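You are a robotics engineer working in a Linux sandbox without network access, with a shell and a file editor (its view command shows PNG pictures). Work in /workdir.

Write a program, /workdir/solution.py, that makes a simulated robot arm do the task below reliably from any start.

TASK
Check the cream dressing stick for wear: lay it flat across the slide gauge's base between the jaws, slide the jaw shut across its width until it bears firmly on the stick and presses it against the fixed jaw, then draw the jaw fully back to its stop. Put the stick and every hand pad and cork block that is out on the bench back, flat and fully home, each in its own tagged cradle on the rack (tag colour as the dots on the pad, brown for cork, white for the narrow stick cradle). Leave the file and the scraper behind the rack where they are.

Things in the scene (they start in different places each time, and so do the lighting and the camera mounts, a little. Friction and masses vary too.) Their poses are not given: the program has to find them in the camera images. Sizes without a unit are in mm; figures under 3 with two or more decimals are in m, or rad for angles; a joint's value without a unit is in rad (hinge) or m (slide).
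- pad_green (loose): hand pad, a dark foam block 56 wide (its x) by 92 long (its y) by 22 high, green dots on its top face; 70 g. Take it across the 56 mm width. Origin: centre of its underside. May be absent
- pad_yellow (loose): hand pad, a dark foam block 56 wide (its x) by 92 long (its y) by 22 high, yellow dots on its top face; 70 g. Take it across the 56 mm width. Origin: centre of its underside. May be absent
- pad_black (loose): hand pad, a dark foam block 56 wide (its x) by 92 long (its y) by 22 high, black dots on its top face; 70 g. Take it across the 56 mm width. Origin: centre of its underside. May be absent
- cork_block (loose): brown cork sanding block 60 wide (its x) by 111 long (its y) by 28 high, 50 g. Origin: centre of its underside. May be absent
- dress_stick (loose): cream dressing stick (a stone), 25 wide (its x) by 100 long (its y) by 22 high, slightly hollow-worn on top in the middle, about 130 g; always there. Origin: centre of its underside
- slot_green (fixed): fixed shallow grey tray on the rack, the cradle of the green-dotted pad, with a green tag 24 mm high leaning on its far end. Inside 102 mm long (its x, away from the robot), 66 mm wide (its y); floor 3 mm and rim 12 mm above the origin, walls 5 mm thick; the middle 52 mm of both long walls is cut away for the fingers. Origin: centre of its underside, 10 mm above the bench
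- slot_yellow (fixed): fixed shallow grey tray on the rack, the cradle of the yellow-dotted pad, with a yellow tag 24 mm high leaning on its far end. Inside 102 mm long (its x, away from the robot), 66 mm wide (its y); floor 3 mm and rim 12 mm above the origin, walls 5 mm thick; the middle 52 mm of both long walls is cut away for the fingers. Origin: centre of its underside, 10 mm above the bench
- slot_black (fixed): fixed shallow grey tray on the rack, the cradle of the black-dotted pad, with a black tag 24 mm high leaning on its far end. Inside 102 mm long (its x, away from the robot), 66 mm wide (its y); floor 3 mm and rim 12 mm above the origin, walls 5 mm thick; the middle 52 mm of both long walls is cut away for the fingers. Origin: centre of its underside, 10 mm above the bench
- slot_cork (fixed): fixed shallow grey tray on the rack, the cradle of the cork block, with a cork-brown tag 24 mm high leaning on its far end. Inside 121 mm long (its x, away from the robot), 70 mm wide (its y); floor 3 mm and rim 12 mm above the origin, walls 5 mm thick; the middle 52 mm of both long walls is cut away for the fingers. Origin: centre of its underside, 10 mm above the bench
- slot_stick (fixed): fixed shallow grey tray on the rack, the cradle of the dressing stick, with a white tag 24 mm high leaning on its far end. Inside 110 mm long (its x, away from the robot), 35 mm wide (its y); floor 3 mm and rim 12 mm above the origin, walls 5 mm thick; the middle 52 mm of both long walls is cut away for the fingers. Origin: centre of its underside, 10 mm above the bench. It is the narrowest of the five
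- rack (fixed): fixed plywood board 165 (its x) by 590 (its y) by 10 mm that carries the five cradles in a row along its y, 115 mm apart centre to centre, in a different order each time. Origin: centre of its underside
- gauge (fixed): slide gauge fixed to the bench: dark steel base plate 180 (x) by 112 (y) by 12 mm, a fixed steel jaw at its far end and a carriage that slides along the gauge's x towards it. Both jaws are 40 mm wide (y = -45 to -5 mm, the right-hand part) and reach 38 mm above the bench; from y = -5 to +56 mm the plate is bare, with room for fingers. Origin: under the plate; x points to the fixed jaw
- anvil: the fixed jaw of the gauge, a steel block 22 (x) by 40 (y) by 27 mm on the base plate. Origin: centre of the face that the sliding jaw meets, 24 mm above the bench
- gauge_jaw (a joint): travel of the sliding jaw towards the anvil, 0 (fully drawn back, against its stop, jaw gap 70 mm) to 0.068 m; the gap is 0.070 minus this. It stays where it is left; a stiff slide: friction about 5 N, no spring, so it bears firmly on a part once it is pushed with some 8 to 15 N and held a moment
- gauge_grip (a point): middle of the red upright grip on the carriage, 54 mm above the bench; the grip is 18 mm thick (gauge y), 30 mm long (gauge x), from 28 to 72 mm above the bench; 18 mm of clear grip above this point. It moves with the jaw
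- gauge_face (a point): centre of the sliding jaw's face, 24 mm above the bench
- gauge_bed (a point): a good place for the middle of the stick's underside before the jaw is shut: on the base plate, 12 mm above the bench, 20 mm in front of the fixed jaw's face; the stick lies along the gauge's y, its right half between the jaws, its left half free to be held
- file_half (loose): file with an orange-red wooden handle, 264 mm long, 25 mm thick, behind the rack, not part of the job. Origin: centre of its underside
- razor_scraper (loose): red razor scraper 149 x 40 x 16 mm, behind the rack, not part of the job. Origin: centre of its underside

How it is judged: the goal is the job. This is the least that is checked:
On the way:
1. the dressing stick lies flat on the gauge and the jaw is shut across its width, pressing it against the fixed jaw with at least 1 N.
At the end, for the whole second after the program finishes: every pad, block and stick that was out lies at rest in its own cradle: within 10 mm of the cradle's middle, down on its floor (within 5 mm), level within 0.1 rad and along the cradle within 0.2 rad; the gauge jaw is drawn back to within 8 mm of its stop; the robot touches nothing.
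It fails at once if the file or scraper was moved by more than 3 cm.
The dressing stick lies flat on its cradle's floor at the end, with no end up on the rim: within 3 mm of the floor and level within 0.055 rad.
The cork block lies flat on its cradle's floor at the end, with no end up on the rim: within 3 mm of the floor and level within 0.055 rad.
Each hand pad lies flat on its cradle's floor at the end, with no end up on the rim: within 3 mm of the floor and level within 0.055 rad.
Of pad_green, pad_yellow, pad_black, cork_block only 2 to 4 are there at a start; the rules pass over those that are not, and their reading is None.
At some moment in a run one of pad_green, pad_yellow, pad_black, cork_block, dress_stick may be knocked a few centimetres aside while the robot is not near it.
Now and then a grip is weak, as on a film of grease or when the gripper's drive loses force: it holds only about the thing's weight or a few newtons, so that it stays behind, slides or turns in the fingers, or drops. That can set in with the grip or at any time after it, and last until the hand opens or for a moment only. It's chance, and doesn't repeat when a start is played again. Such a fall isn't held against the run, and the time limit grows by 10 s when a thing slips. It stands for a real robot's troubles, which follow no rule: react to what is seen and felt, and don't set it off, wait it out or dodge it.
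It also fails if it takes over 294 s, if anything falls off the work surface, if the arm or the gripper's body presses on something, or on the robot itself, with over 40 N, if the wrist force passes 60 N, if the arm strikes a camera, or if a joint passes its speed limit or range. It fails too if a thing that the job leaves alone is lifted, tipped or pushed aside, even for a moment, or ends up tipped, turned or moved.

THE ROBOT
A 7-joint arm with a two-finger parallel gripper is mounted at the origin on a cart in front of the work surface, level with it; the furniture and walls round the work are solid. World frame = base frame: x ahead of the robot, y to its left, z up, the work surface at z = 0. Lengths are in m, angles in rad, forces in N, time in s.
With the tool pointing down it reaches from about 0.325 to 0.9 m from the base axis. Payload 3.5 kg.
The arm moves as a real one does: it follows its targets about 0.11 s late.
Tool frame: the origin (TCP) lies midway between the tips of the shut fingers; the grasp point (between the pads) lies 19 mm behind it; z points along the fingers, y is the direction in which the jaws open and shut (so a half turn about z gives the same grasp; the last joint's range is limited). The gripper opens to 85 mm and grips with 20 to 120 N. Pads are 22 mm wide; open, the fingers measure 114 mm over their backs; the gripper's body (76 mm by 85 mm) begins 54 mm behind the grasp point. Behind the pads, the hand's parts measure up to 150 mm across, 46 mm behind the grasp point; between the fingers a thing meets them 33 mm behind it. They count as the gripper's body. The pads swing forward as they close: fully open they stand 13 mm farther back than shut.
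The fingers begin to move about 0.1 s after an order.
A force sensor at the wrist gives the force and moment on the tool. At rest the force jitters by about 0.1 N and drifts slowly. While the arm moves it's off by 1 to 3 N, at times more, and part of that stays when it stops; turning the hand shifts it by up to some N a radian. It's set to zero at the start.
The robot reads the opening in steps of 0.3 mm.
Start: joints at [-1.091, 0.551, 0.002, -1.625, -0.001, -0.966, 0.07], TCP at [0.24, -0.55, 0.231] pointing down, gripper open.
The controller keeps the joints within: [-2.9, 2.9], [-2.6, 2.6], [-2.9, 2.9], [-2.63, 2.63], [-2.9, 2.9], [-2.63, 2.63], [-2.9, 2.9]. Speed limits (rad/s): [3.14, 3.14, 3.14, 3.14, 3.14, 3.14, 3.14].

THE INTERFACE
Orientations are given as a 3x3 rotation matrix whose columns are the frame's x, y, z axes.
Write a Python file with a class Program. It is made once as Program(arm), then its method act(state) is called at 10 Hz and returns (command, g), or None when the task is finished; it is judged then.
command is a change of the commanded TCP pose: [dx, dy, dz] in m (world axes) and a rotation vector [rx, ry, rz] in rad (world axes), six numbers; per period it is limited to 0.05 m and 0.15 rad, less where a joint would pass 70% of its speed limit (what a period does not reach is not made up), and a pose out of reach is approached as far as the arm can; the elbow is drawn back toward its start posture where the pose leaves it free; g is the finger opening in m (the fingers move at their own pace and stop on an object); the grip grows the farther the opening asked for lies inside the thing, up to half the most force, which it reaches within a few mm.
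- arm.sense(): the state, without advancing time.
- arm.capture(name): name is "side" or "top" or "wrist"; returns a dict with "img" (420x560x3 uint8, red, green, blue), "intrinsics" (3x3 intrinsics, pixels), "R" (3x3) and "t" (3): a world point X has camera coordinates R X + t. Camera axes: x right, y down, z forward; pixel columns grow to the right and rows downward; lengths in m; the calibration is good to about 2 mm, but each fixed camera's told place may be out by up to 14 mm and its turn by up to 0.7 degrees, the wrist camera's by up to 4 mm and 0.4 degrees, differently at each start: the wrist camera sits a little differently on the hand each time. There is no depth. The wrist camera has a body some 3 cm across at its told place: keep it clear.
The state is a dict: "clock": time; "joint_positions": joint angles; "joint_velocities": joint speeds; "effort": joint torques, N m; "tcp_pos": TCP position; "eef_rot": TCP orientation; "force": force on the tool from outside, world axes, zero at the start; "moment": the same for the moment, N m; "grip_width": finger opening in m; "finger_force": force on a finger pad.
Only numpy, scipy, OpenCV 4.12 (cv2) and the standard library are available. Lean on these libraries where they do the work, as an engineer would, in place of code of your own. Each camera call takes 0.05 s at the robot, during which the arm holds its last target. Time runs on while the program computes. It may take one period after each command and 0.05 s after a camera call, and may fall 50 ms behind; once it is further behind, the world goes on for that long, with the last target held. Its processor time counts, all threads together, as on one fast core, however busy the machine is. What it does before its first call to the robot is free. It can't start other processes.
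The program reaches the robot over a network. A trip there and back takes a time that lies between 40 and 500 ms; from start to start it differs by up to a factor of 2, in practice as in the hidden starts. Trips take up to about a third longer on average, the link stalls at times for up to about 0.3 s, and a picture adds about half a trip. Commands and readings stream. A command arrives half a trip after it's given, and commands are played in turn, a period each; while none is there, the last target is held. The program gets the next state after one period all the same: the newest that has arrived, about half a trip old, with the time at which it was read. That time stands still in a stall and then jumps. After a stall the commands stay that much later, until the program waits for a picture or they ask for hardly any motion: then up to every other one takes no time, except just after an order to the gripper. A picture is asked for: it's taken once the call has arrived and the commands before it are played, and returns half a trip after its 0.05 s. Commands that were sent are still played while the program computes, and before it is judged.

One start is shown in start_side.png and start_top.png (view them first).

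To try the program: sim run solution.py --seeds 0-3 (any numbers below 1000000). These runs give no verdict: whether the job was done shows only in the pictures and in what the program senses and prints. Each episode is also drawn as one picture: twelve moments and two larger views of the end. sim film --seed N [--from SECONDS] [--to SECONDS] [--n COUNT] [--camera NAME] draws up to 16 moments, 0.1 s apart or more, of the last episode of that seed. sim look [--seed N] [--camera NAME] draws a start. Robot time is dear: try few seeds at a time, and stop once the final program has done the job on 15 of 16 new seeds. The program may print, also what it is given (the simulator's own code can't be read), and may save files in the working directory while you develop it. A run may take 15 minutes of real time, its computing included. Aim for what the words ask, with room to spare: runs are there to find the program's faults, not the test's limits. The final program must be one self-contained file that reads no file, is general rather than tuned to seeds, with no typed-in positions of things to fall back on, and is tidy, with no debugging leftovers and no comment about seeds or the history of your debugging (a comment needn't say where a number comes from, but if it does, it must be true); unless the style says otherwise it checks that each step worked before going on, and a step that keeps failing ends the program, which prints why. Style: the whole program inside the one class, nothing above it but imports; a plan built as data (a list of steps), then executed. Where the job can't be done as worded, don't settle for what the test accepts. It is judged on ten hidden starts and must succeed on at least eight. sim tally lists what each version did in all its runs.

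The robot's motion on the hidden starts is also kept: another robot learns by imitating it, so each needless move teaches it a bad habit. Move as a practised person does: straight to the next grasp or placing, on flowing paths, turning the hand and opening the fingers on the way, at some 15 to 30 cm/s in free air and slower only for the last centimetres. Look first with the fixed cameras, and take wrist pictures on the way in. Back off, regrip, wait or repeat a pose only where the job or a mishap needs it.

View /workdir/start_side.png

View /workdir/start_top.png

```bash
cd /workdir; ls -la; sim --help; sim run --help; sim look --help; sim film --help; nproc; python3 -V
```

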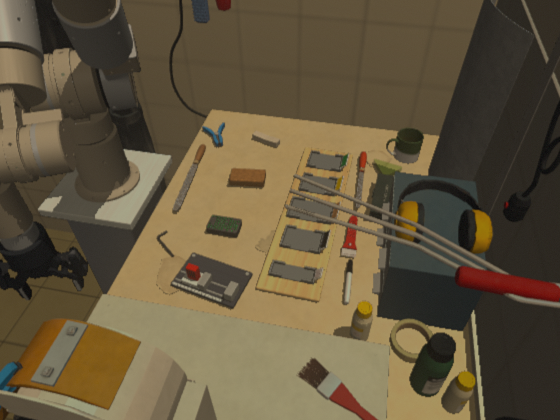

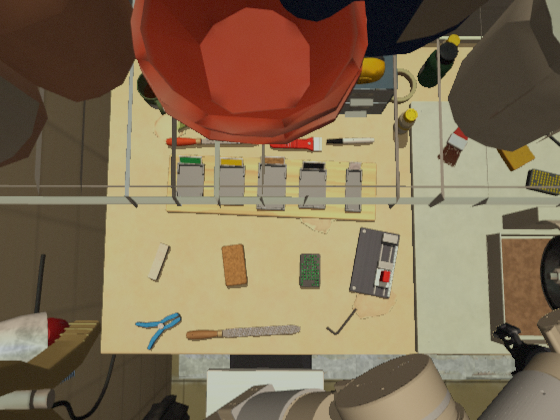

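```text
total 632
drwxr-xr-x  3 agent agent   4096 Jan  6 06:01 .
drwxr-xr-x 23 root  root    4096 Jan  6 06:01 ..
drwxr-xr-x  2 agent agent   4096 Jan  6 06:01 pics
-rw-r--r--  1 agent agent 305264 Jan  1  1970 start_side.png
-rw-r--r--  1 agent agent 325303 Jan  1  1970 start_top.png
usage: sim [-h] {run,look,film,tally} ...

positional arguments:
  {run,look,film,tally}

options:
  -h, --help            show this help message and exit
usage: sim run [-h] [--seeds SEEDS] [--film] program

positional arguments:
  program

options:
  -h, --help     show this help message and exit
  --seeds SEEDS
  --film
usage: sim look [-h] [--seed SEED] [--camera CAMERA]

options:
  -h, --help       show this help message and exit
  --seed SEED
  --camera CAMERA
usage: sim film [-h] [--seed SEED] [--from START] [--to STOP] [--n N]
                [--camera CAMERA]

options:
  -h, --help       show this help message and exit
  --seed SEED
  --from START
  --to STOP
  --n N
  --camera CAMERA
4
Python 3.13.15
```

```bash
cd /workdir; for s in 1 2 3; do sim look --seed $s; done; sim look --seed 1 --camera wrist; ls pics; sim tally; python3 -c "import cv2,scipy,numpy;print(cv2.__version__,scipy.__version__,numpy.__version__)"; pip list 2>/dev/null
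```

```text
picture: /workdir/pics/look_1.png
picture: /workdir/pics/look_2.png
picture: /workdir/pics/look_3.png
picture: /workdir/pics/look_4.png
look_1.png
look_2.png
look_3.png
look_4.png
no runs yet
4.12.0 1.16.1 2.3.5
```

View /workdir/pics/look_1.png

View /workdir/pics/look_2.png

View /workdir/pics/look_4.png

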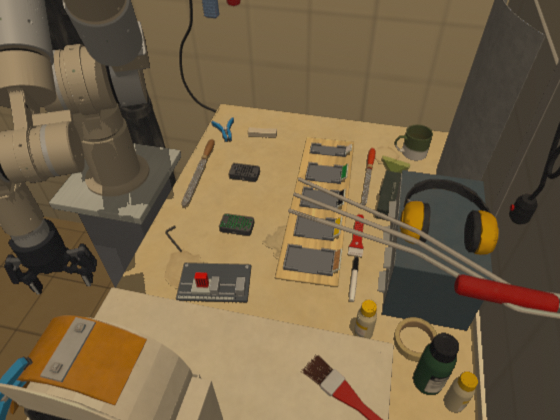

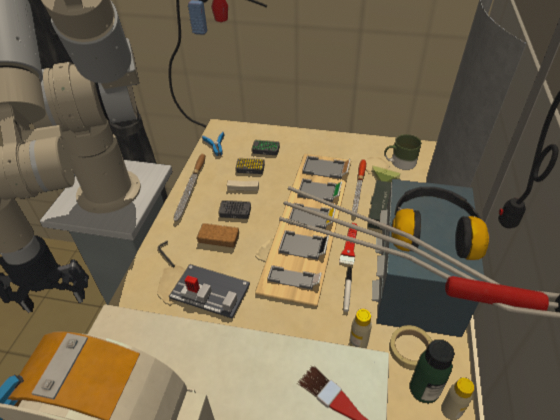

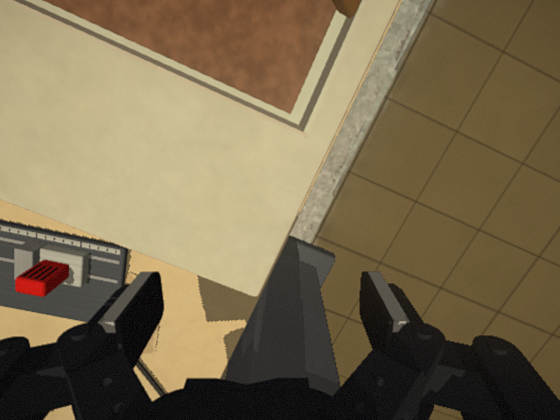

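```bash
cd /workdir; mkdir -p d0; cat > probe0.py <<'E'
import numpy as np, pickle, time, os
class Program:
    def __init__(s, arm): s.arm=arm
    def act(s, st):
        np.set_printoptions(precision=4,suppress=True)
        d={'st':st}
        for n in ('top','side','wrist'):
            d[n]=s.arm.capture(n); print(n,s.arm.sense()['clock'], -d[n]['R'].T@d[n]['t'])
        k=len(os.listdir('/workdir/d0'))
        if k==0:
            print(st)
            for n in ('top','side','wrist'): print(d[n]['intrinsics'],d[n]['R'])
        w=d['wrist'];E=np.array(st['eef_rot'])
        print(E.T@(-w['R'].T@w['t']-st['tcp_pos']), E.T@w['R'].T)
        f='/workdir/d0/%d.pkl'%(time.time_ns()); print(f)
        pickle.dump(d,open(f,'wb'))
        return None
E
time sim run probe0.py --seeds 0-1
```

```text
seed 0: ran (1.76 s)
  peaks (forces smoothed over 0.04 s; joint_speed as a share of its limit): {'wrist_N': 0.17, 'joint_speed': 0.0}
  printed:
    top 0.1167 [ 0.4417 -0.0366  1.3715]
    side 0.275 [ 0.7671 -0.9502  0.9761]
    wrist 0.425 [ 0.2655 -0.6182  0.372 ]
    [ 0.075   0.005  -0.1431] [[ 0.0016 -0.9557 -0.2944]
     [ 1.      0.0013  0.0013]
     [-0.0008 -0.2944  0.9557]]
    /workdir/d0/1799215902821743002.pkl
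seed 1: ran (1.74 s)
  peaks (forces smoothed over 0.04 s; joint_speed as a share of its limit): {'wrist_N': 0.17, 'joint_speed': 0.0}
  printed:
    top 0.1167 [ 0.4316 -0.0443  1.3607]
    side 0.2583 [ 0.7849 -0.946   1.0002]
    wrist 0.4083 [ 0.2655 -0.6182  0.372 ]
    {'clock': 0.0, 'joint_positions': array([-1.0912,  0.5514,  0.0033, -1.63  ,  0.0001, -0.9656,  0.0703]), 'joint_velocities': array([-0.0056, -0.0001,  0.0029,  0.0027,  0.0012,  0.0032,  0.0019]), 'effort': array([ -0.2736, -69.5277,  -5.642 ,  17.0684,  -1.1807,  -0.0744,
             0.0312]), 'tcp_pos': array([ 0.2399, -0.5467,  0.2293]), 'eef_rot': array([[ 0.4008, -0.9161, -0.0009],
           [-0.9161, -0.4008,  0.0056],
           [-0.0055, -0.0014, -1.    ]]), 'force': array([0., 0., 0.]), 'moment': array([ 0.0051, -0.0117,  0.0035]), 'finger_force': 0.0, 'grip_width': 0.08533999999999999}
    [[485.8065   0.     277.35  ]
     [  0.     485.8065 215.8929]
     [  0.       0.       1.    ]] [[-0.019  -0.9996 -0.0202]
     [-0.9954  0.0208 -0.0935]
     [ 0.0939  0.0183 -0.9954]]
    [[461.175    0.     287.6414]
     [  0.     461.175  200.8556]
     [  0.       0.       1.    ]] [[ 0.9762  0.2165 -0.0116]
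     [ 0.1483 -0.7055 -0.693 ]
     [-0.1582  0.6748 -0.7209]]
    [[336.3072   0.     280.8503]
     [  0.     336.3072 207.8225]
     [  0.       0.       1.    ]] [[-0.9155 -0.4023 -0.0006]
     [-0.384   0.8733  0.2997]
     [-0.1201  0.2747 -0.954 ]]
    [ 0.075   0.005  -0.1431] [[ 0.0016 -0.9557 -0.2944]
     [ 1.      0.0013  0.0012]
     [-0.0008 -0.2945  0.9557]]
    /workdir/d0/1799215902457350594.pkl
2 run

real	0m12.161s
user	0m0.053s
sys	0m0.016s
```

```bash
cd /workdir; sim run probe0.py --seeds 2-15 | grep -E "top|side"; cat > util.py <<'E'
import numpy as np, cv2, pickle, glob
np.set_printoptions(precision=4,suppress=True,linewidth=160)
def ortho(c,x0,x1,y0,y1,z=0,res=0.001):
    # rows: x from x1 down to x0 ; cols: y from y1 to y0
    A=np.array([[0,-res,x1],[-res,0,y1],[0,0,z],[0,0,1.]])
    H=c['intrinsics']@np.c_[c['R'],c['t']]@A
    return cv2.warpPerspective(c['img'],H,(int((y1-y0)/res),int((x1-x0)/res)),flags=cv2.INTER_CUBIC|cv2.WARP_INVERSE_MAP)
def save(n,im): cv2.imwrite('/workdir/pics/'+n+'.png',im[...,::-1])
def grid(ims,n):
    ims=list(ims)
    while len(ims)%n: ims.append(np.zeros_like(ims[0]))
    return np.vstack([np.hstack(ims[i:i+n]) for i in range(0,len(ims),n)])
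def load(d): return [pickle.load(open(f,'rb')) for f in sorted(glob.glob('/workdir/'+d+'/*.pkl'))]
E
python3 -c "
from util import *
D=load('d0')
save('a',grid([ortho(d['top'],.25,.9,-.45,.45,0.01,.0018) for d in D],4))
save('b',grid([ortho(d[c],.3,.85,-.42,.42,0.015,.0009) for d in D[1:3] for c in ('top','side')],2))
"
```

View /workdir/pics/a.png

View /workdir/pics/b.png

```text
    top 0.1083 [ 0.4249 -0.0556  1.3985]
    side 0.2917 [ 0.7922 -0.9462  0.9967]
    top 0.2583 [ 0.4392 -0.0555  1.3917]
    side 0.4 [ 0.7665 -0.9451  0.9948]
    top 0.1167 [ 0.4354 -0.0472  1.3538]
    side 0.275 [ 0.7735 -0.9475  1.001 ]
    top 0.1333 [ 0.4124 -0.0485  1.3862]
    side 0.3083 [ 0.7915 -0.957   0.9905]
    top 0.175 [ 0.4166 -0.0652  1.3928]
    side 0.325 [ 0.7667 -0.9478  1.0066]
    top 0.1167 [ 0.4309 -0.0396  1.3595]
    side 0.275 [ 0.7669 -0.9648  0.9752]
    top 0.1167 [ 0.4111 -0.0459  1.3859]
    side 0.2583 [ 0.7934 -0.9465  0.9987]
    top 0.1 [ 0.415  -0.0488  1.3885]
    side 0.2333 [ 0.7844 -0.9674  0.9803]
    top 0.1 [ 0.4256 -0.057   1.3927]
    side 0.2083 [ 0.7811 -0.9231  0.9812]
    top 0.1083 [ 0.4089 -0.0501  1.3619]
    side 0.2333 [ 0.7752 -0.9537  0.9898]
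    top 0.1 [ 0.4128 -0.0552  1.3909]
    side 0.2167 [ 0.7872 -0.957   1.0021]
    top 0.1 [ 0.436  -0.0597  1.3738]
    side 0.2083 [ 0.7942 -0.9679  0.988 ]
    top 0.1083 [ 0.411  -0.0457  1.3628]
    side 0.2583 [ 0.7988 -0.9356  0.9814]
    top 0.1333 [ 0.4203 -0.0651  1.3639]
    side 0.3083 [ 0.7991 -0.9626  0.9956]
```

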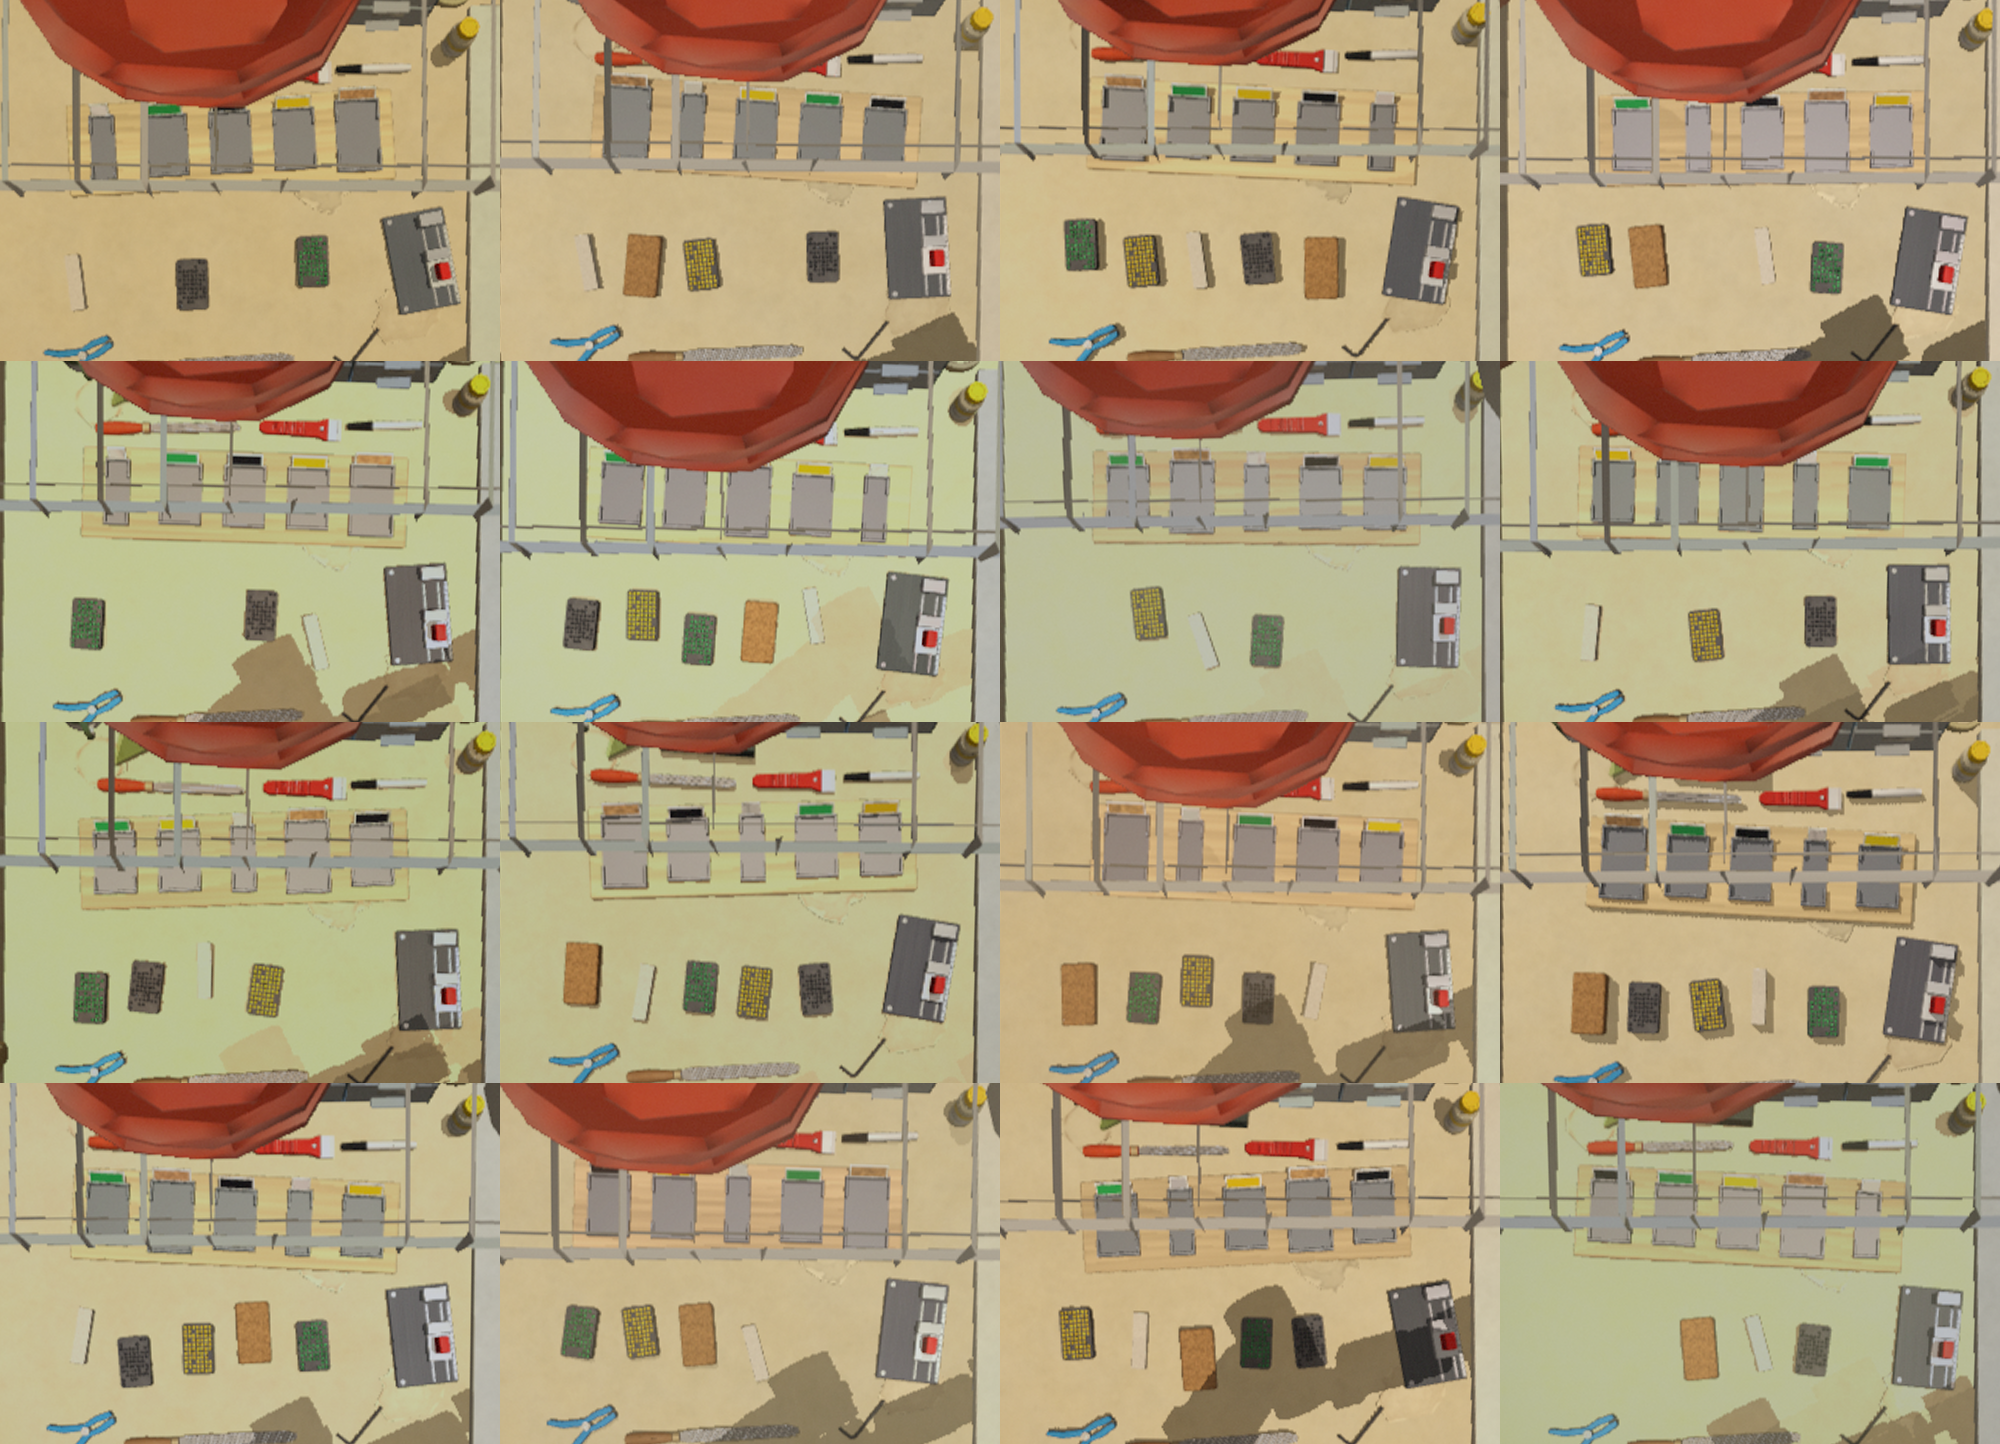

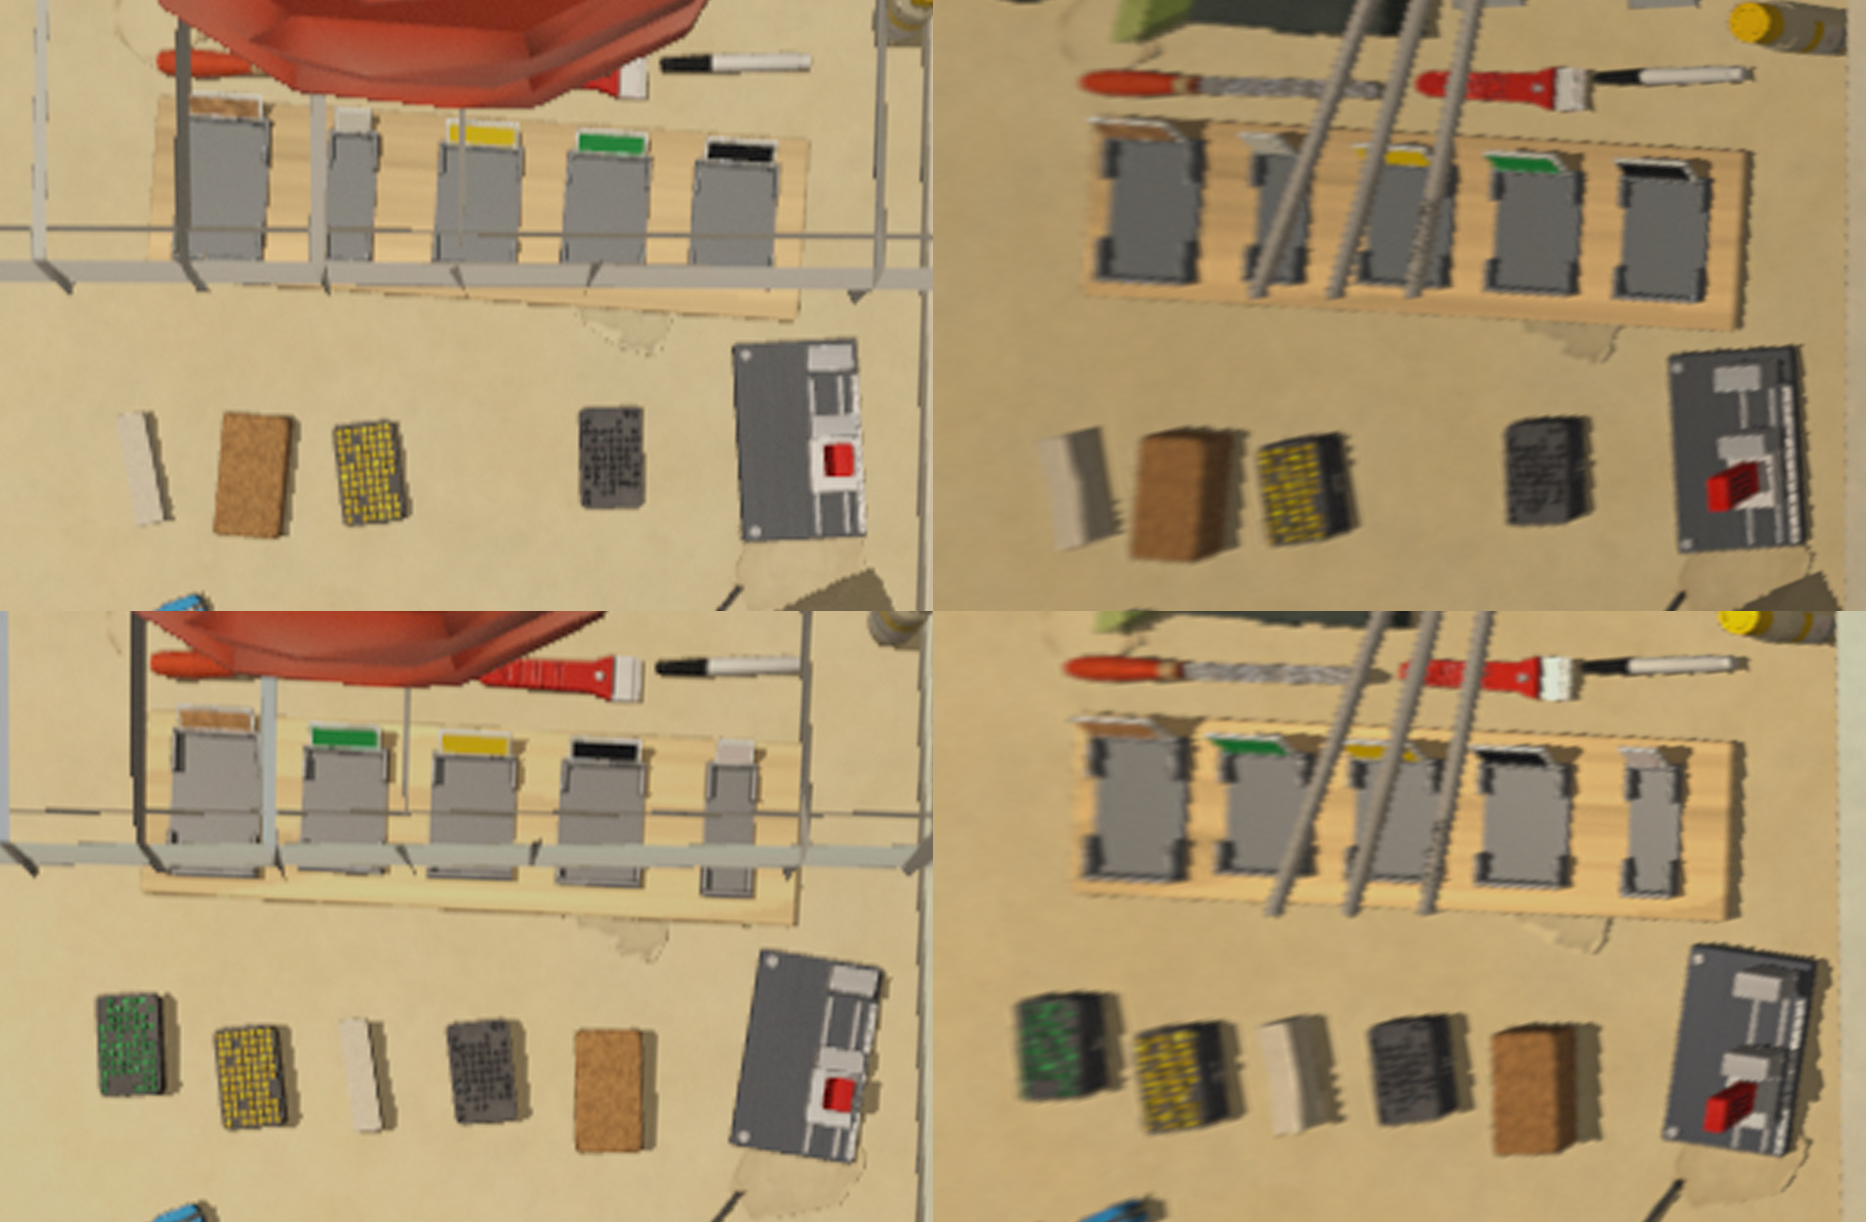

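```bash
cd /workdir; mkdir -p d1; cat > probe1.py <<'E'
import numpy as np, pickle, time, os
from scipy.spatial.transform import Rotation as Ro
class Program:
    def __init__(s, arm): s.arm=arm; s.gen=None; s.log=[]; s.pics=[]; s.g=.085
    def act(s, st):
        s.st=st
        if s.gen is None: s.gen=s.run()
        return next(s.gen,None)
    def rot(s,y): return Ro.from_euler('z',y).as_matrix()@np.diag([1,-1,-1.])
    def go(s,q,T=None):
        q=np.array(q,float);q0=s.q.copy()
        T=T or max(np.linalg.norm(q[:3]-q0[:3])/.18,abs(q[3]-q0[3])/.85,.6)
        n=int(np.ceil(T*10))
        for i in range(1,n+1):
            u=(1-np.cos(np.pi*i/n))/2; p=q0+(q-q0)*u; d=p-s.q; s.q=p
            s.log.append((s.st,p,s.g))
            yield [*d[:3],0,0,d[3]],s.g
    def pic(s,n='wrist'):
        c=s.arm.capture(n);c['st']=s.arm.sense();c['name']=n;c['q']=s.q;s.pics.append(c)
    def run(s):
        E=s.st['eef_rot'];s.q=np.r_[s.st['tcp_pos'],np.arctan2(E[1,0],E[0,0])]
        for n in('top','side','wrist'): s.pic(n)
        for q,g in [((.43,-.3,.16,0),.085),((.43,-.1,.12,0),.075),((.43,.1,.10,0),.056),((.43,.28,.10,0),.05),((.63,.2,.12,0),.025),((.63,0,.12,0),.0),((.63,-.15,.08,0),.06),((.48,-.29,.10,-1.57),.05)]:
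            s.g=g
            yield from s.go(q); s.pic()
            yield from s.go(q,.6); s.pic()
            if q[1]==0: s.pic('top'); s.pic('side')
        pickle.dump((s.log,s.pics),open('/workdir/d1/%d.pkl'%time.time_ns(),'wb'))
E
sim run probe1.py --seeds 4-6; python3 -c "
from util import *
D=load('d1')
for d in load('d0')[:5]: print(d['wrist']['intrinsics'].ravel(), d['st']['tcp_pos'])
L,P=D[0]
from scipy.spatial.transform import Rotation as Ro
for st,p,g in L:
  E=st['eef_rot'];print('%.2f'%st['clock'],p,(st['tcp_pos']-p[:3]).round(4)*1e3,Ro.from_matrix(E@(Ro.from_euler('z',p[3]).as_matrix()@np.diag([1,-1,-1.])).T).as_rotvec(),st['force'].round(1),round(st['grip_width'],4),round(st['finger_force'],1))
for k,(L,P) in enumerate(D):
  W=[p for p in P if p['name']=='wrist'][::2]+[p for p in P if p['name']!='wrist'][1:]
  save('w%d'%k,grid([p['img'] for p in W],3))
"
```

View /workdir/pics/w1.png

```text
seed 4: stopped at 8.27 s: the arm or the gripper's body pressed on something with over 40 N (arm upper2 on heat_gun_c0) (8.27 s)
  peaks (forces smoothed over 0.04 s; joint_speed as a share of its limit): {'wrist_N': 2.44, 'joint_speed': 0.21}
seed 5: stopped at 8.48 s: the arm or the gripper's body pressed on something with over 40 N (arm upper2 on heat_gun_c0) (8.48 s)
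  peaks (forces smoothed over 0.04 s; joint_speed as a share of its limit): {'wrist_N': 2.96, 'joint_speed': 0.21}
seed 6: stopped at 8.22 s: the arm or the gripper's body pressed on something with over 40 N (arm upper2 on heat_gun_c0) (8.22 s)
  peaks (forces smoothed over 0.04 s; joint_speed as a share of its limit): {'wrist_N': 2.21, 'joint_speed': 0.21}
seed 4 drawn, picture: /workdir/pics/film_19_4.png
seed 5 drawn, picture: /workdir/pics/film_19_5.png
seed 6 drawn, picture: /workdir/pics/film_19_6.png
3 run
[336.3072   0.     280.8503   0.     336.3072 207.8225   0.       0.       1.    ] [ 0.2399 -0.5467  0.2293]
[336.3072   0.     280.8503   0.     336.3072 207.8225   0.       0.       1.    ] [ 0.2399 -0.5467  0.2294]
[336.3072   0.     280.8503   0.     336.3072 207.8225   0.       0.       1.    ] [ 0.2399 -0.5467  0.2293]
[336.3072   0.     280.8503   0.     336.3072 207.8225   0.       0.       1.    ] [ 0.2399 -0.5467  0.2294]
[336.3072   0.     280.8503   0.     336.3072 207.8225   0.       0.       1.    ] [ 0.2399 -0.5467  0.2294]
Traceback (most recent call last):
  File "<string>", line 5, in <module>
    L,P=D[0]
        ~^^^
IndexError: list index out of range
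```

```text
The path /workdir/pics/w1.png does not exist. Please provide a valid path.
```

View /workdir/pics/film_19_4.png

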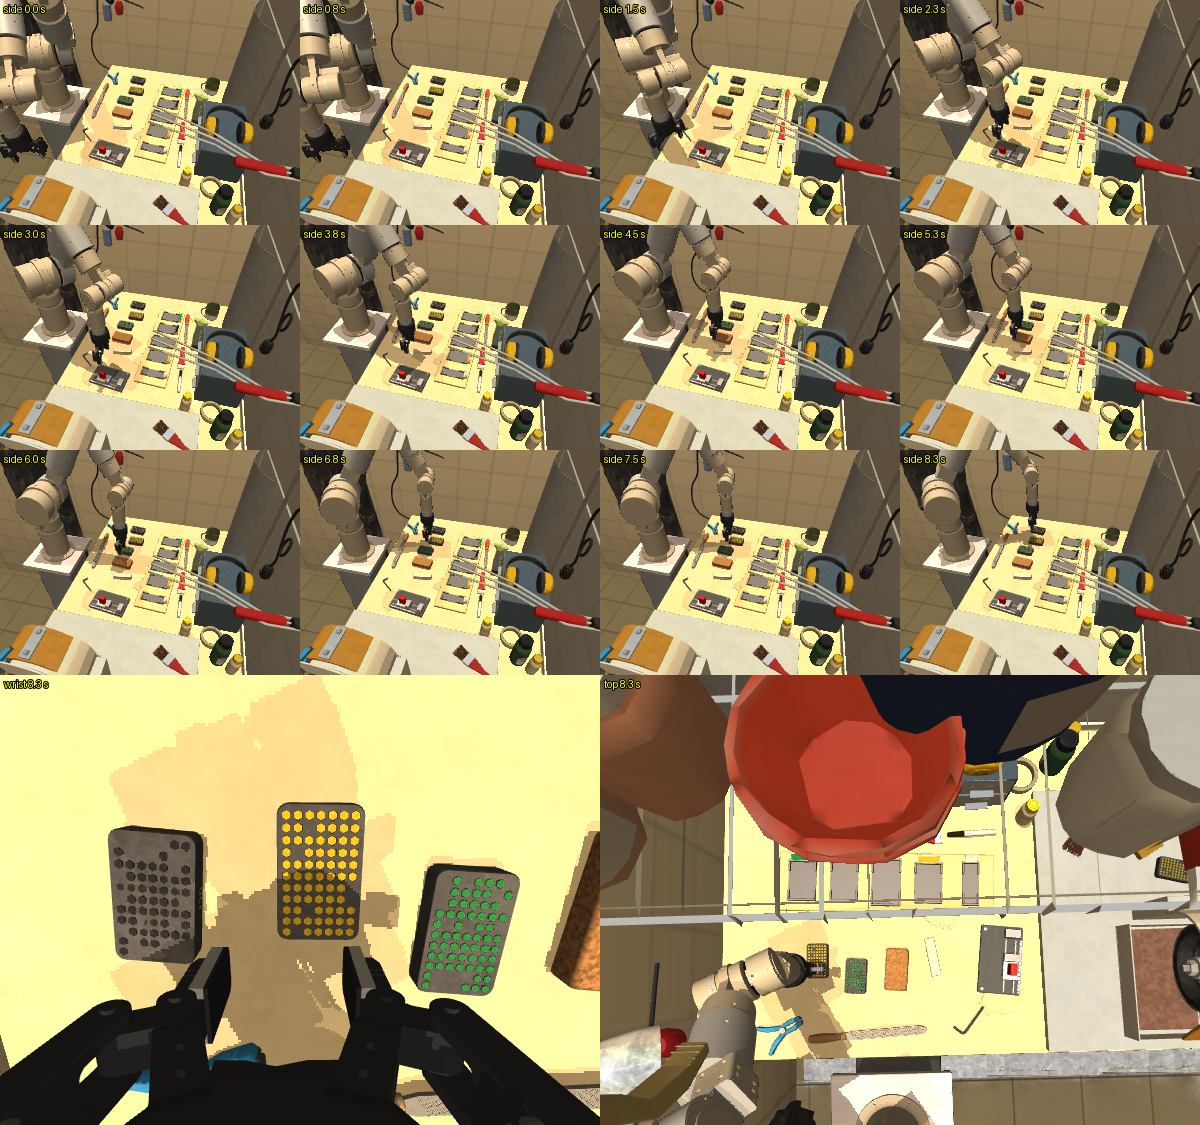

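```bash
cd /workdir; sim film --seed 4 --from 4.5 --to 8.3 --n 6 --camera top; sim film --seed 4 --from 8 --to 8.3 --n 1 --camera side; sim look --seed 4 --camera foo; python3 -c "
from util import *
D=load('d0')
save('a',grid([cv2.resize(d['top']['img'][220:,:280],None,fx=2.2,fy=2.2,interpolation=cv2.INTER_CUBIC) for d in D[:6]]+[cv2.resize(d['side']['img'][:200,60:340],None,fx=2.2,fy=2.2,interpolation=cv2.INTER_CUBIC) for d in D[:3]],3))"
```

View /workdir/pics/a.png

```text
picture: /workdir/pics/part_0_4.png
picture: /workdir/pics/part_1_4.png
refused: cameras: side, top, wrist
```

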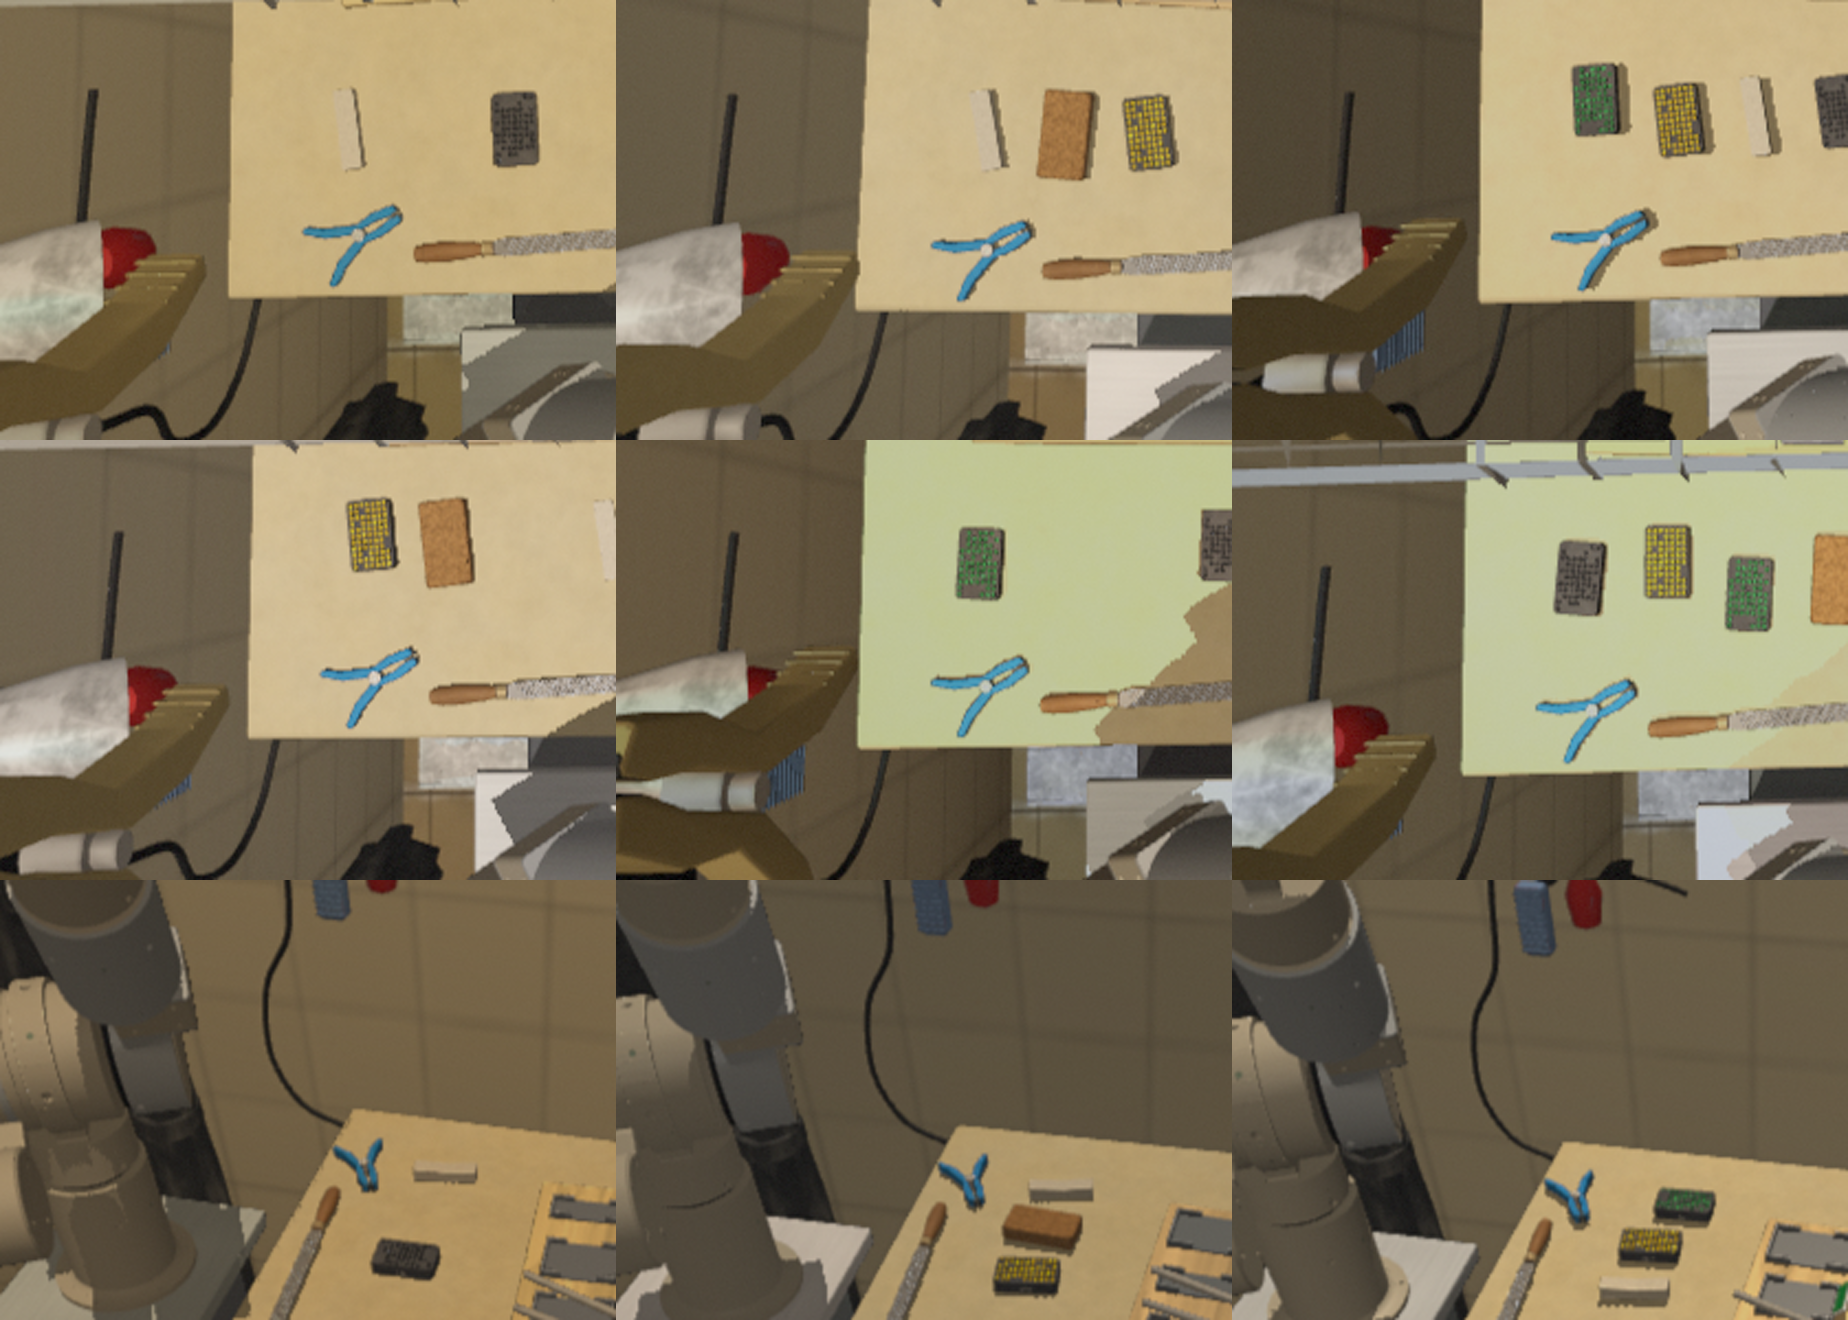

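View /workdir/pics/part_0_4.png

View /workdir/pics/part_1_4.png

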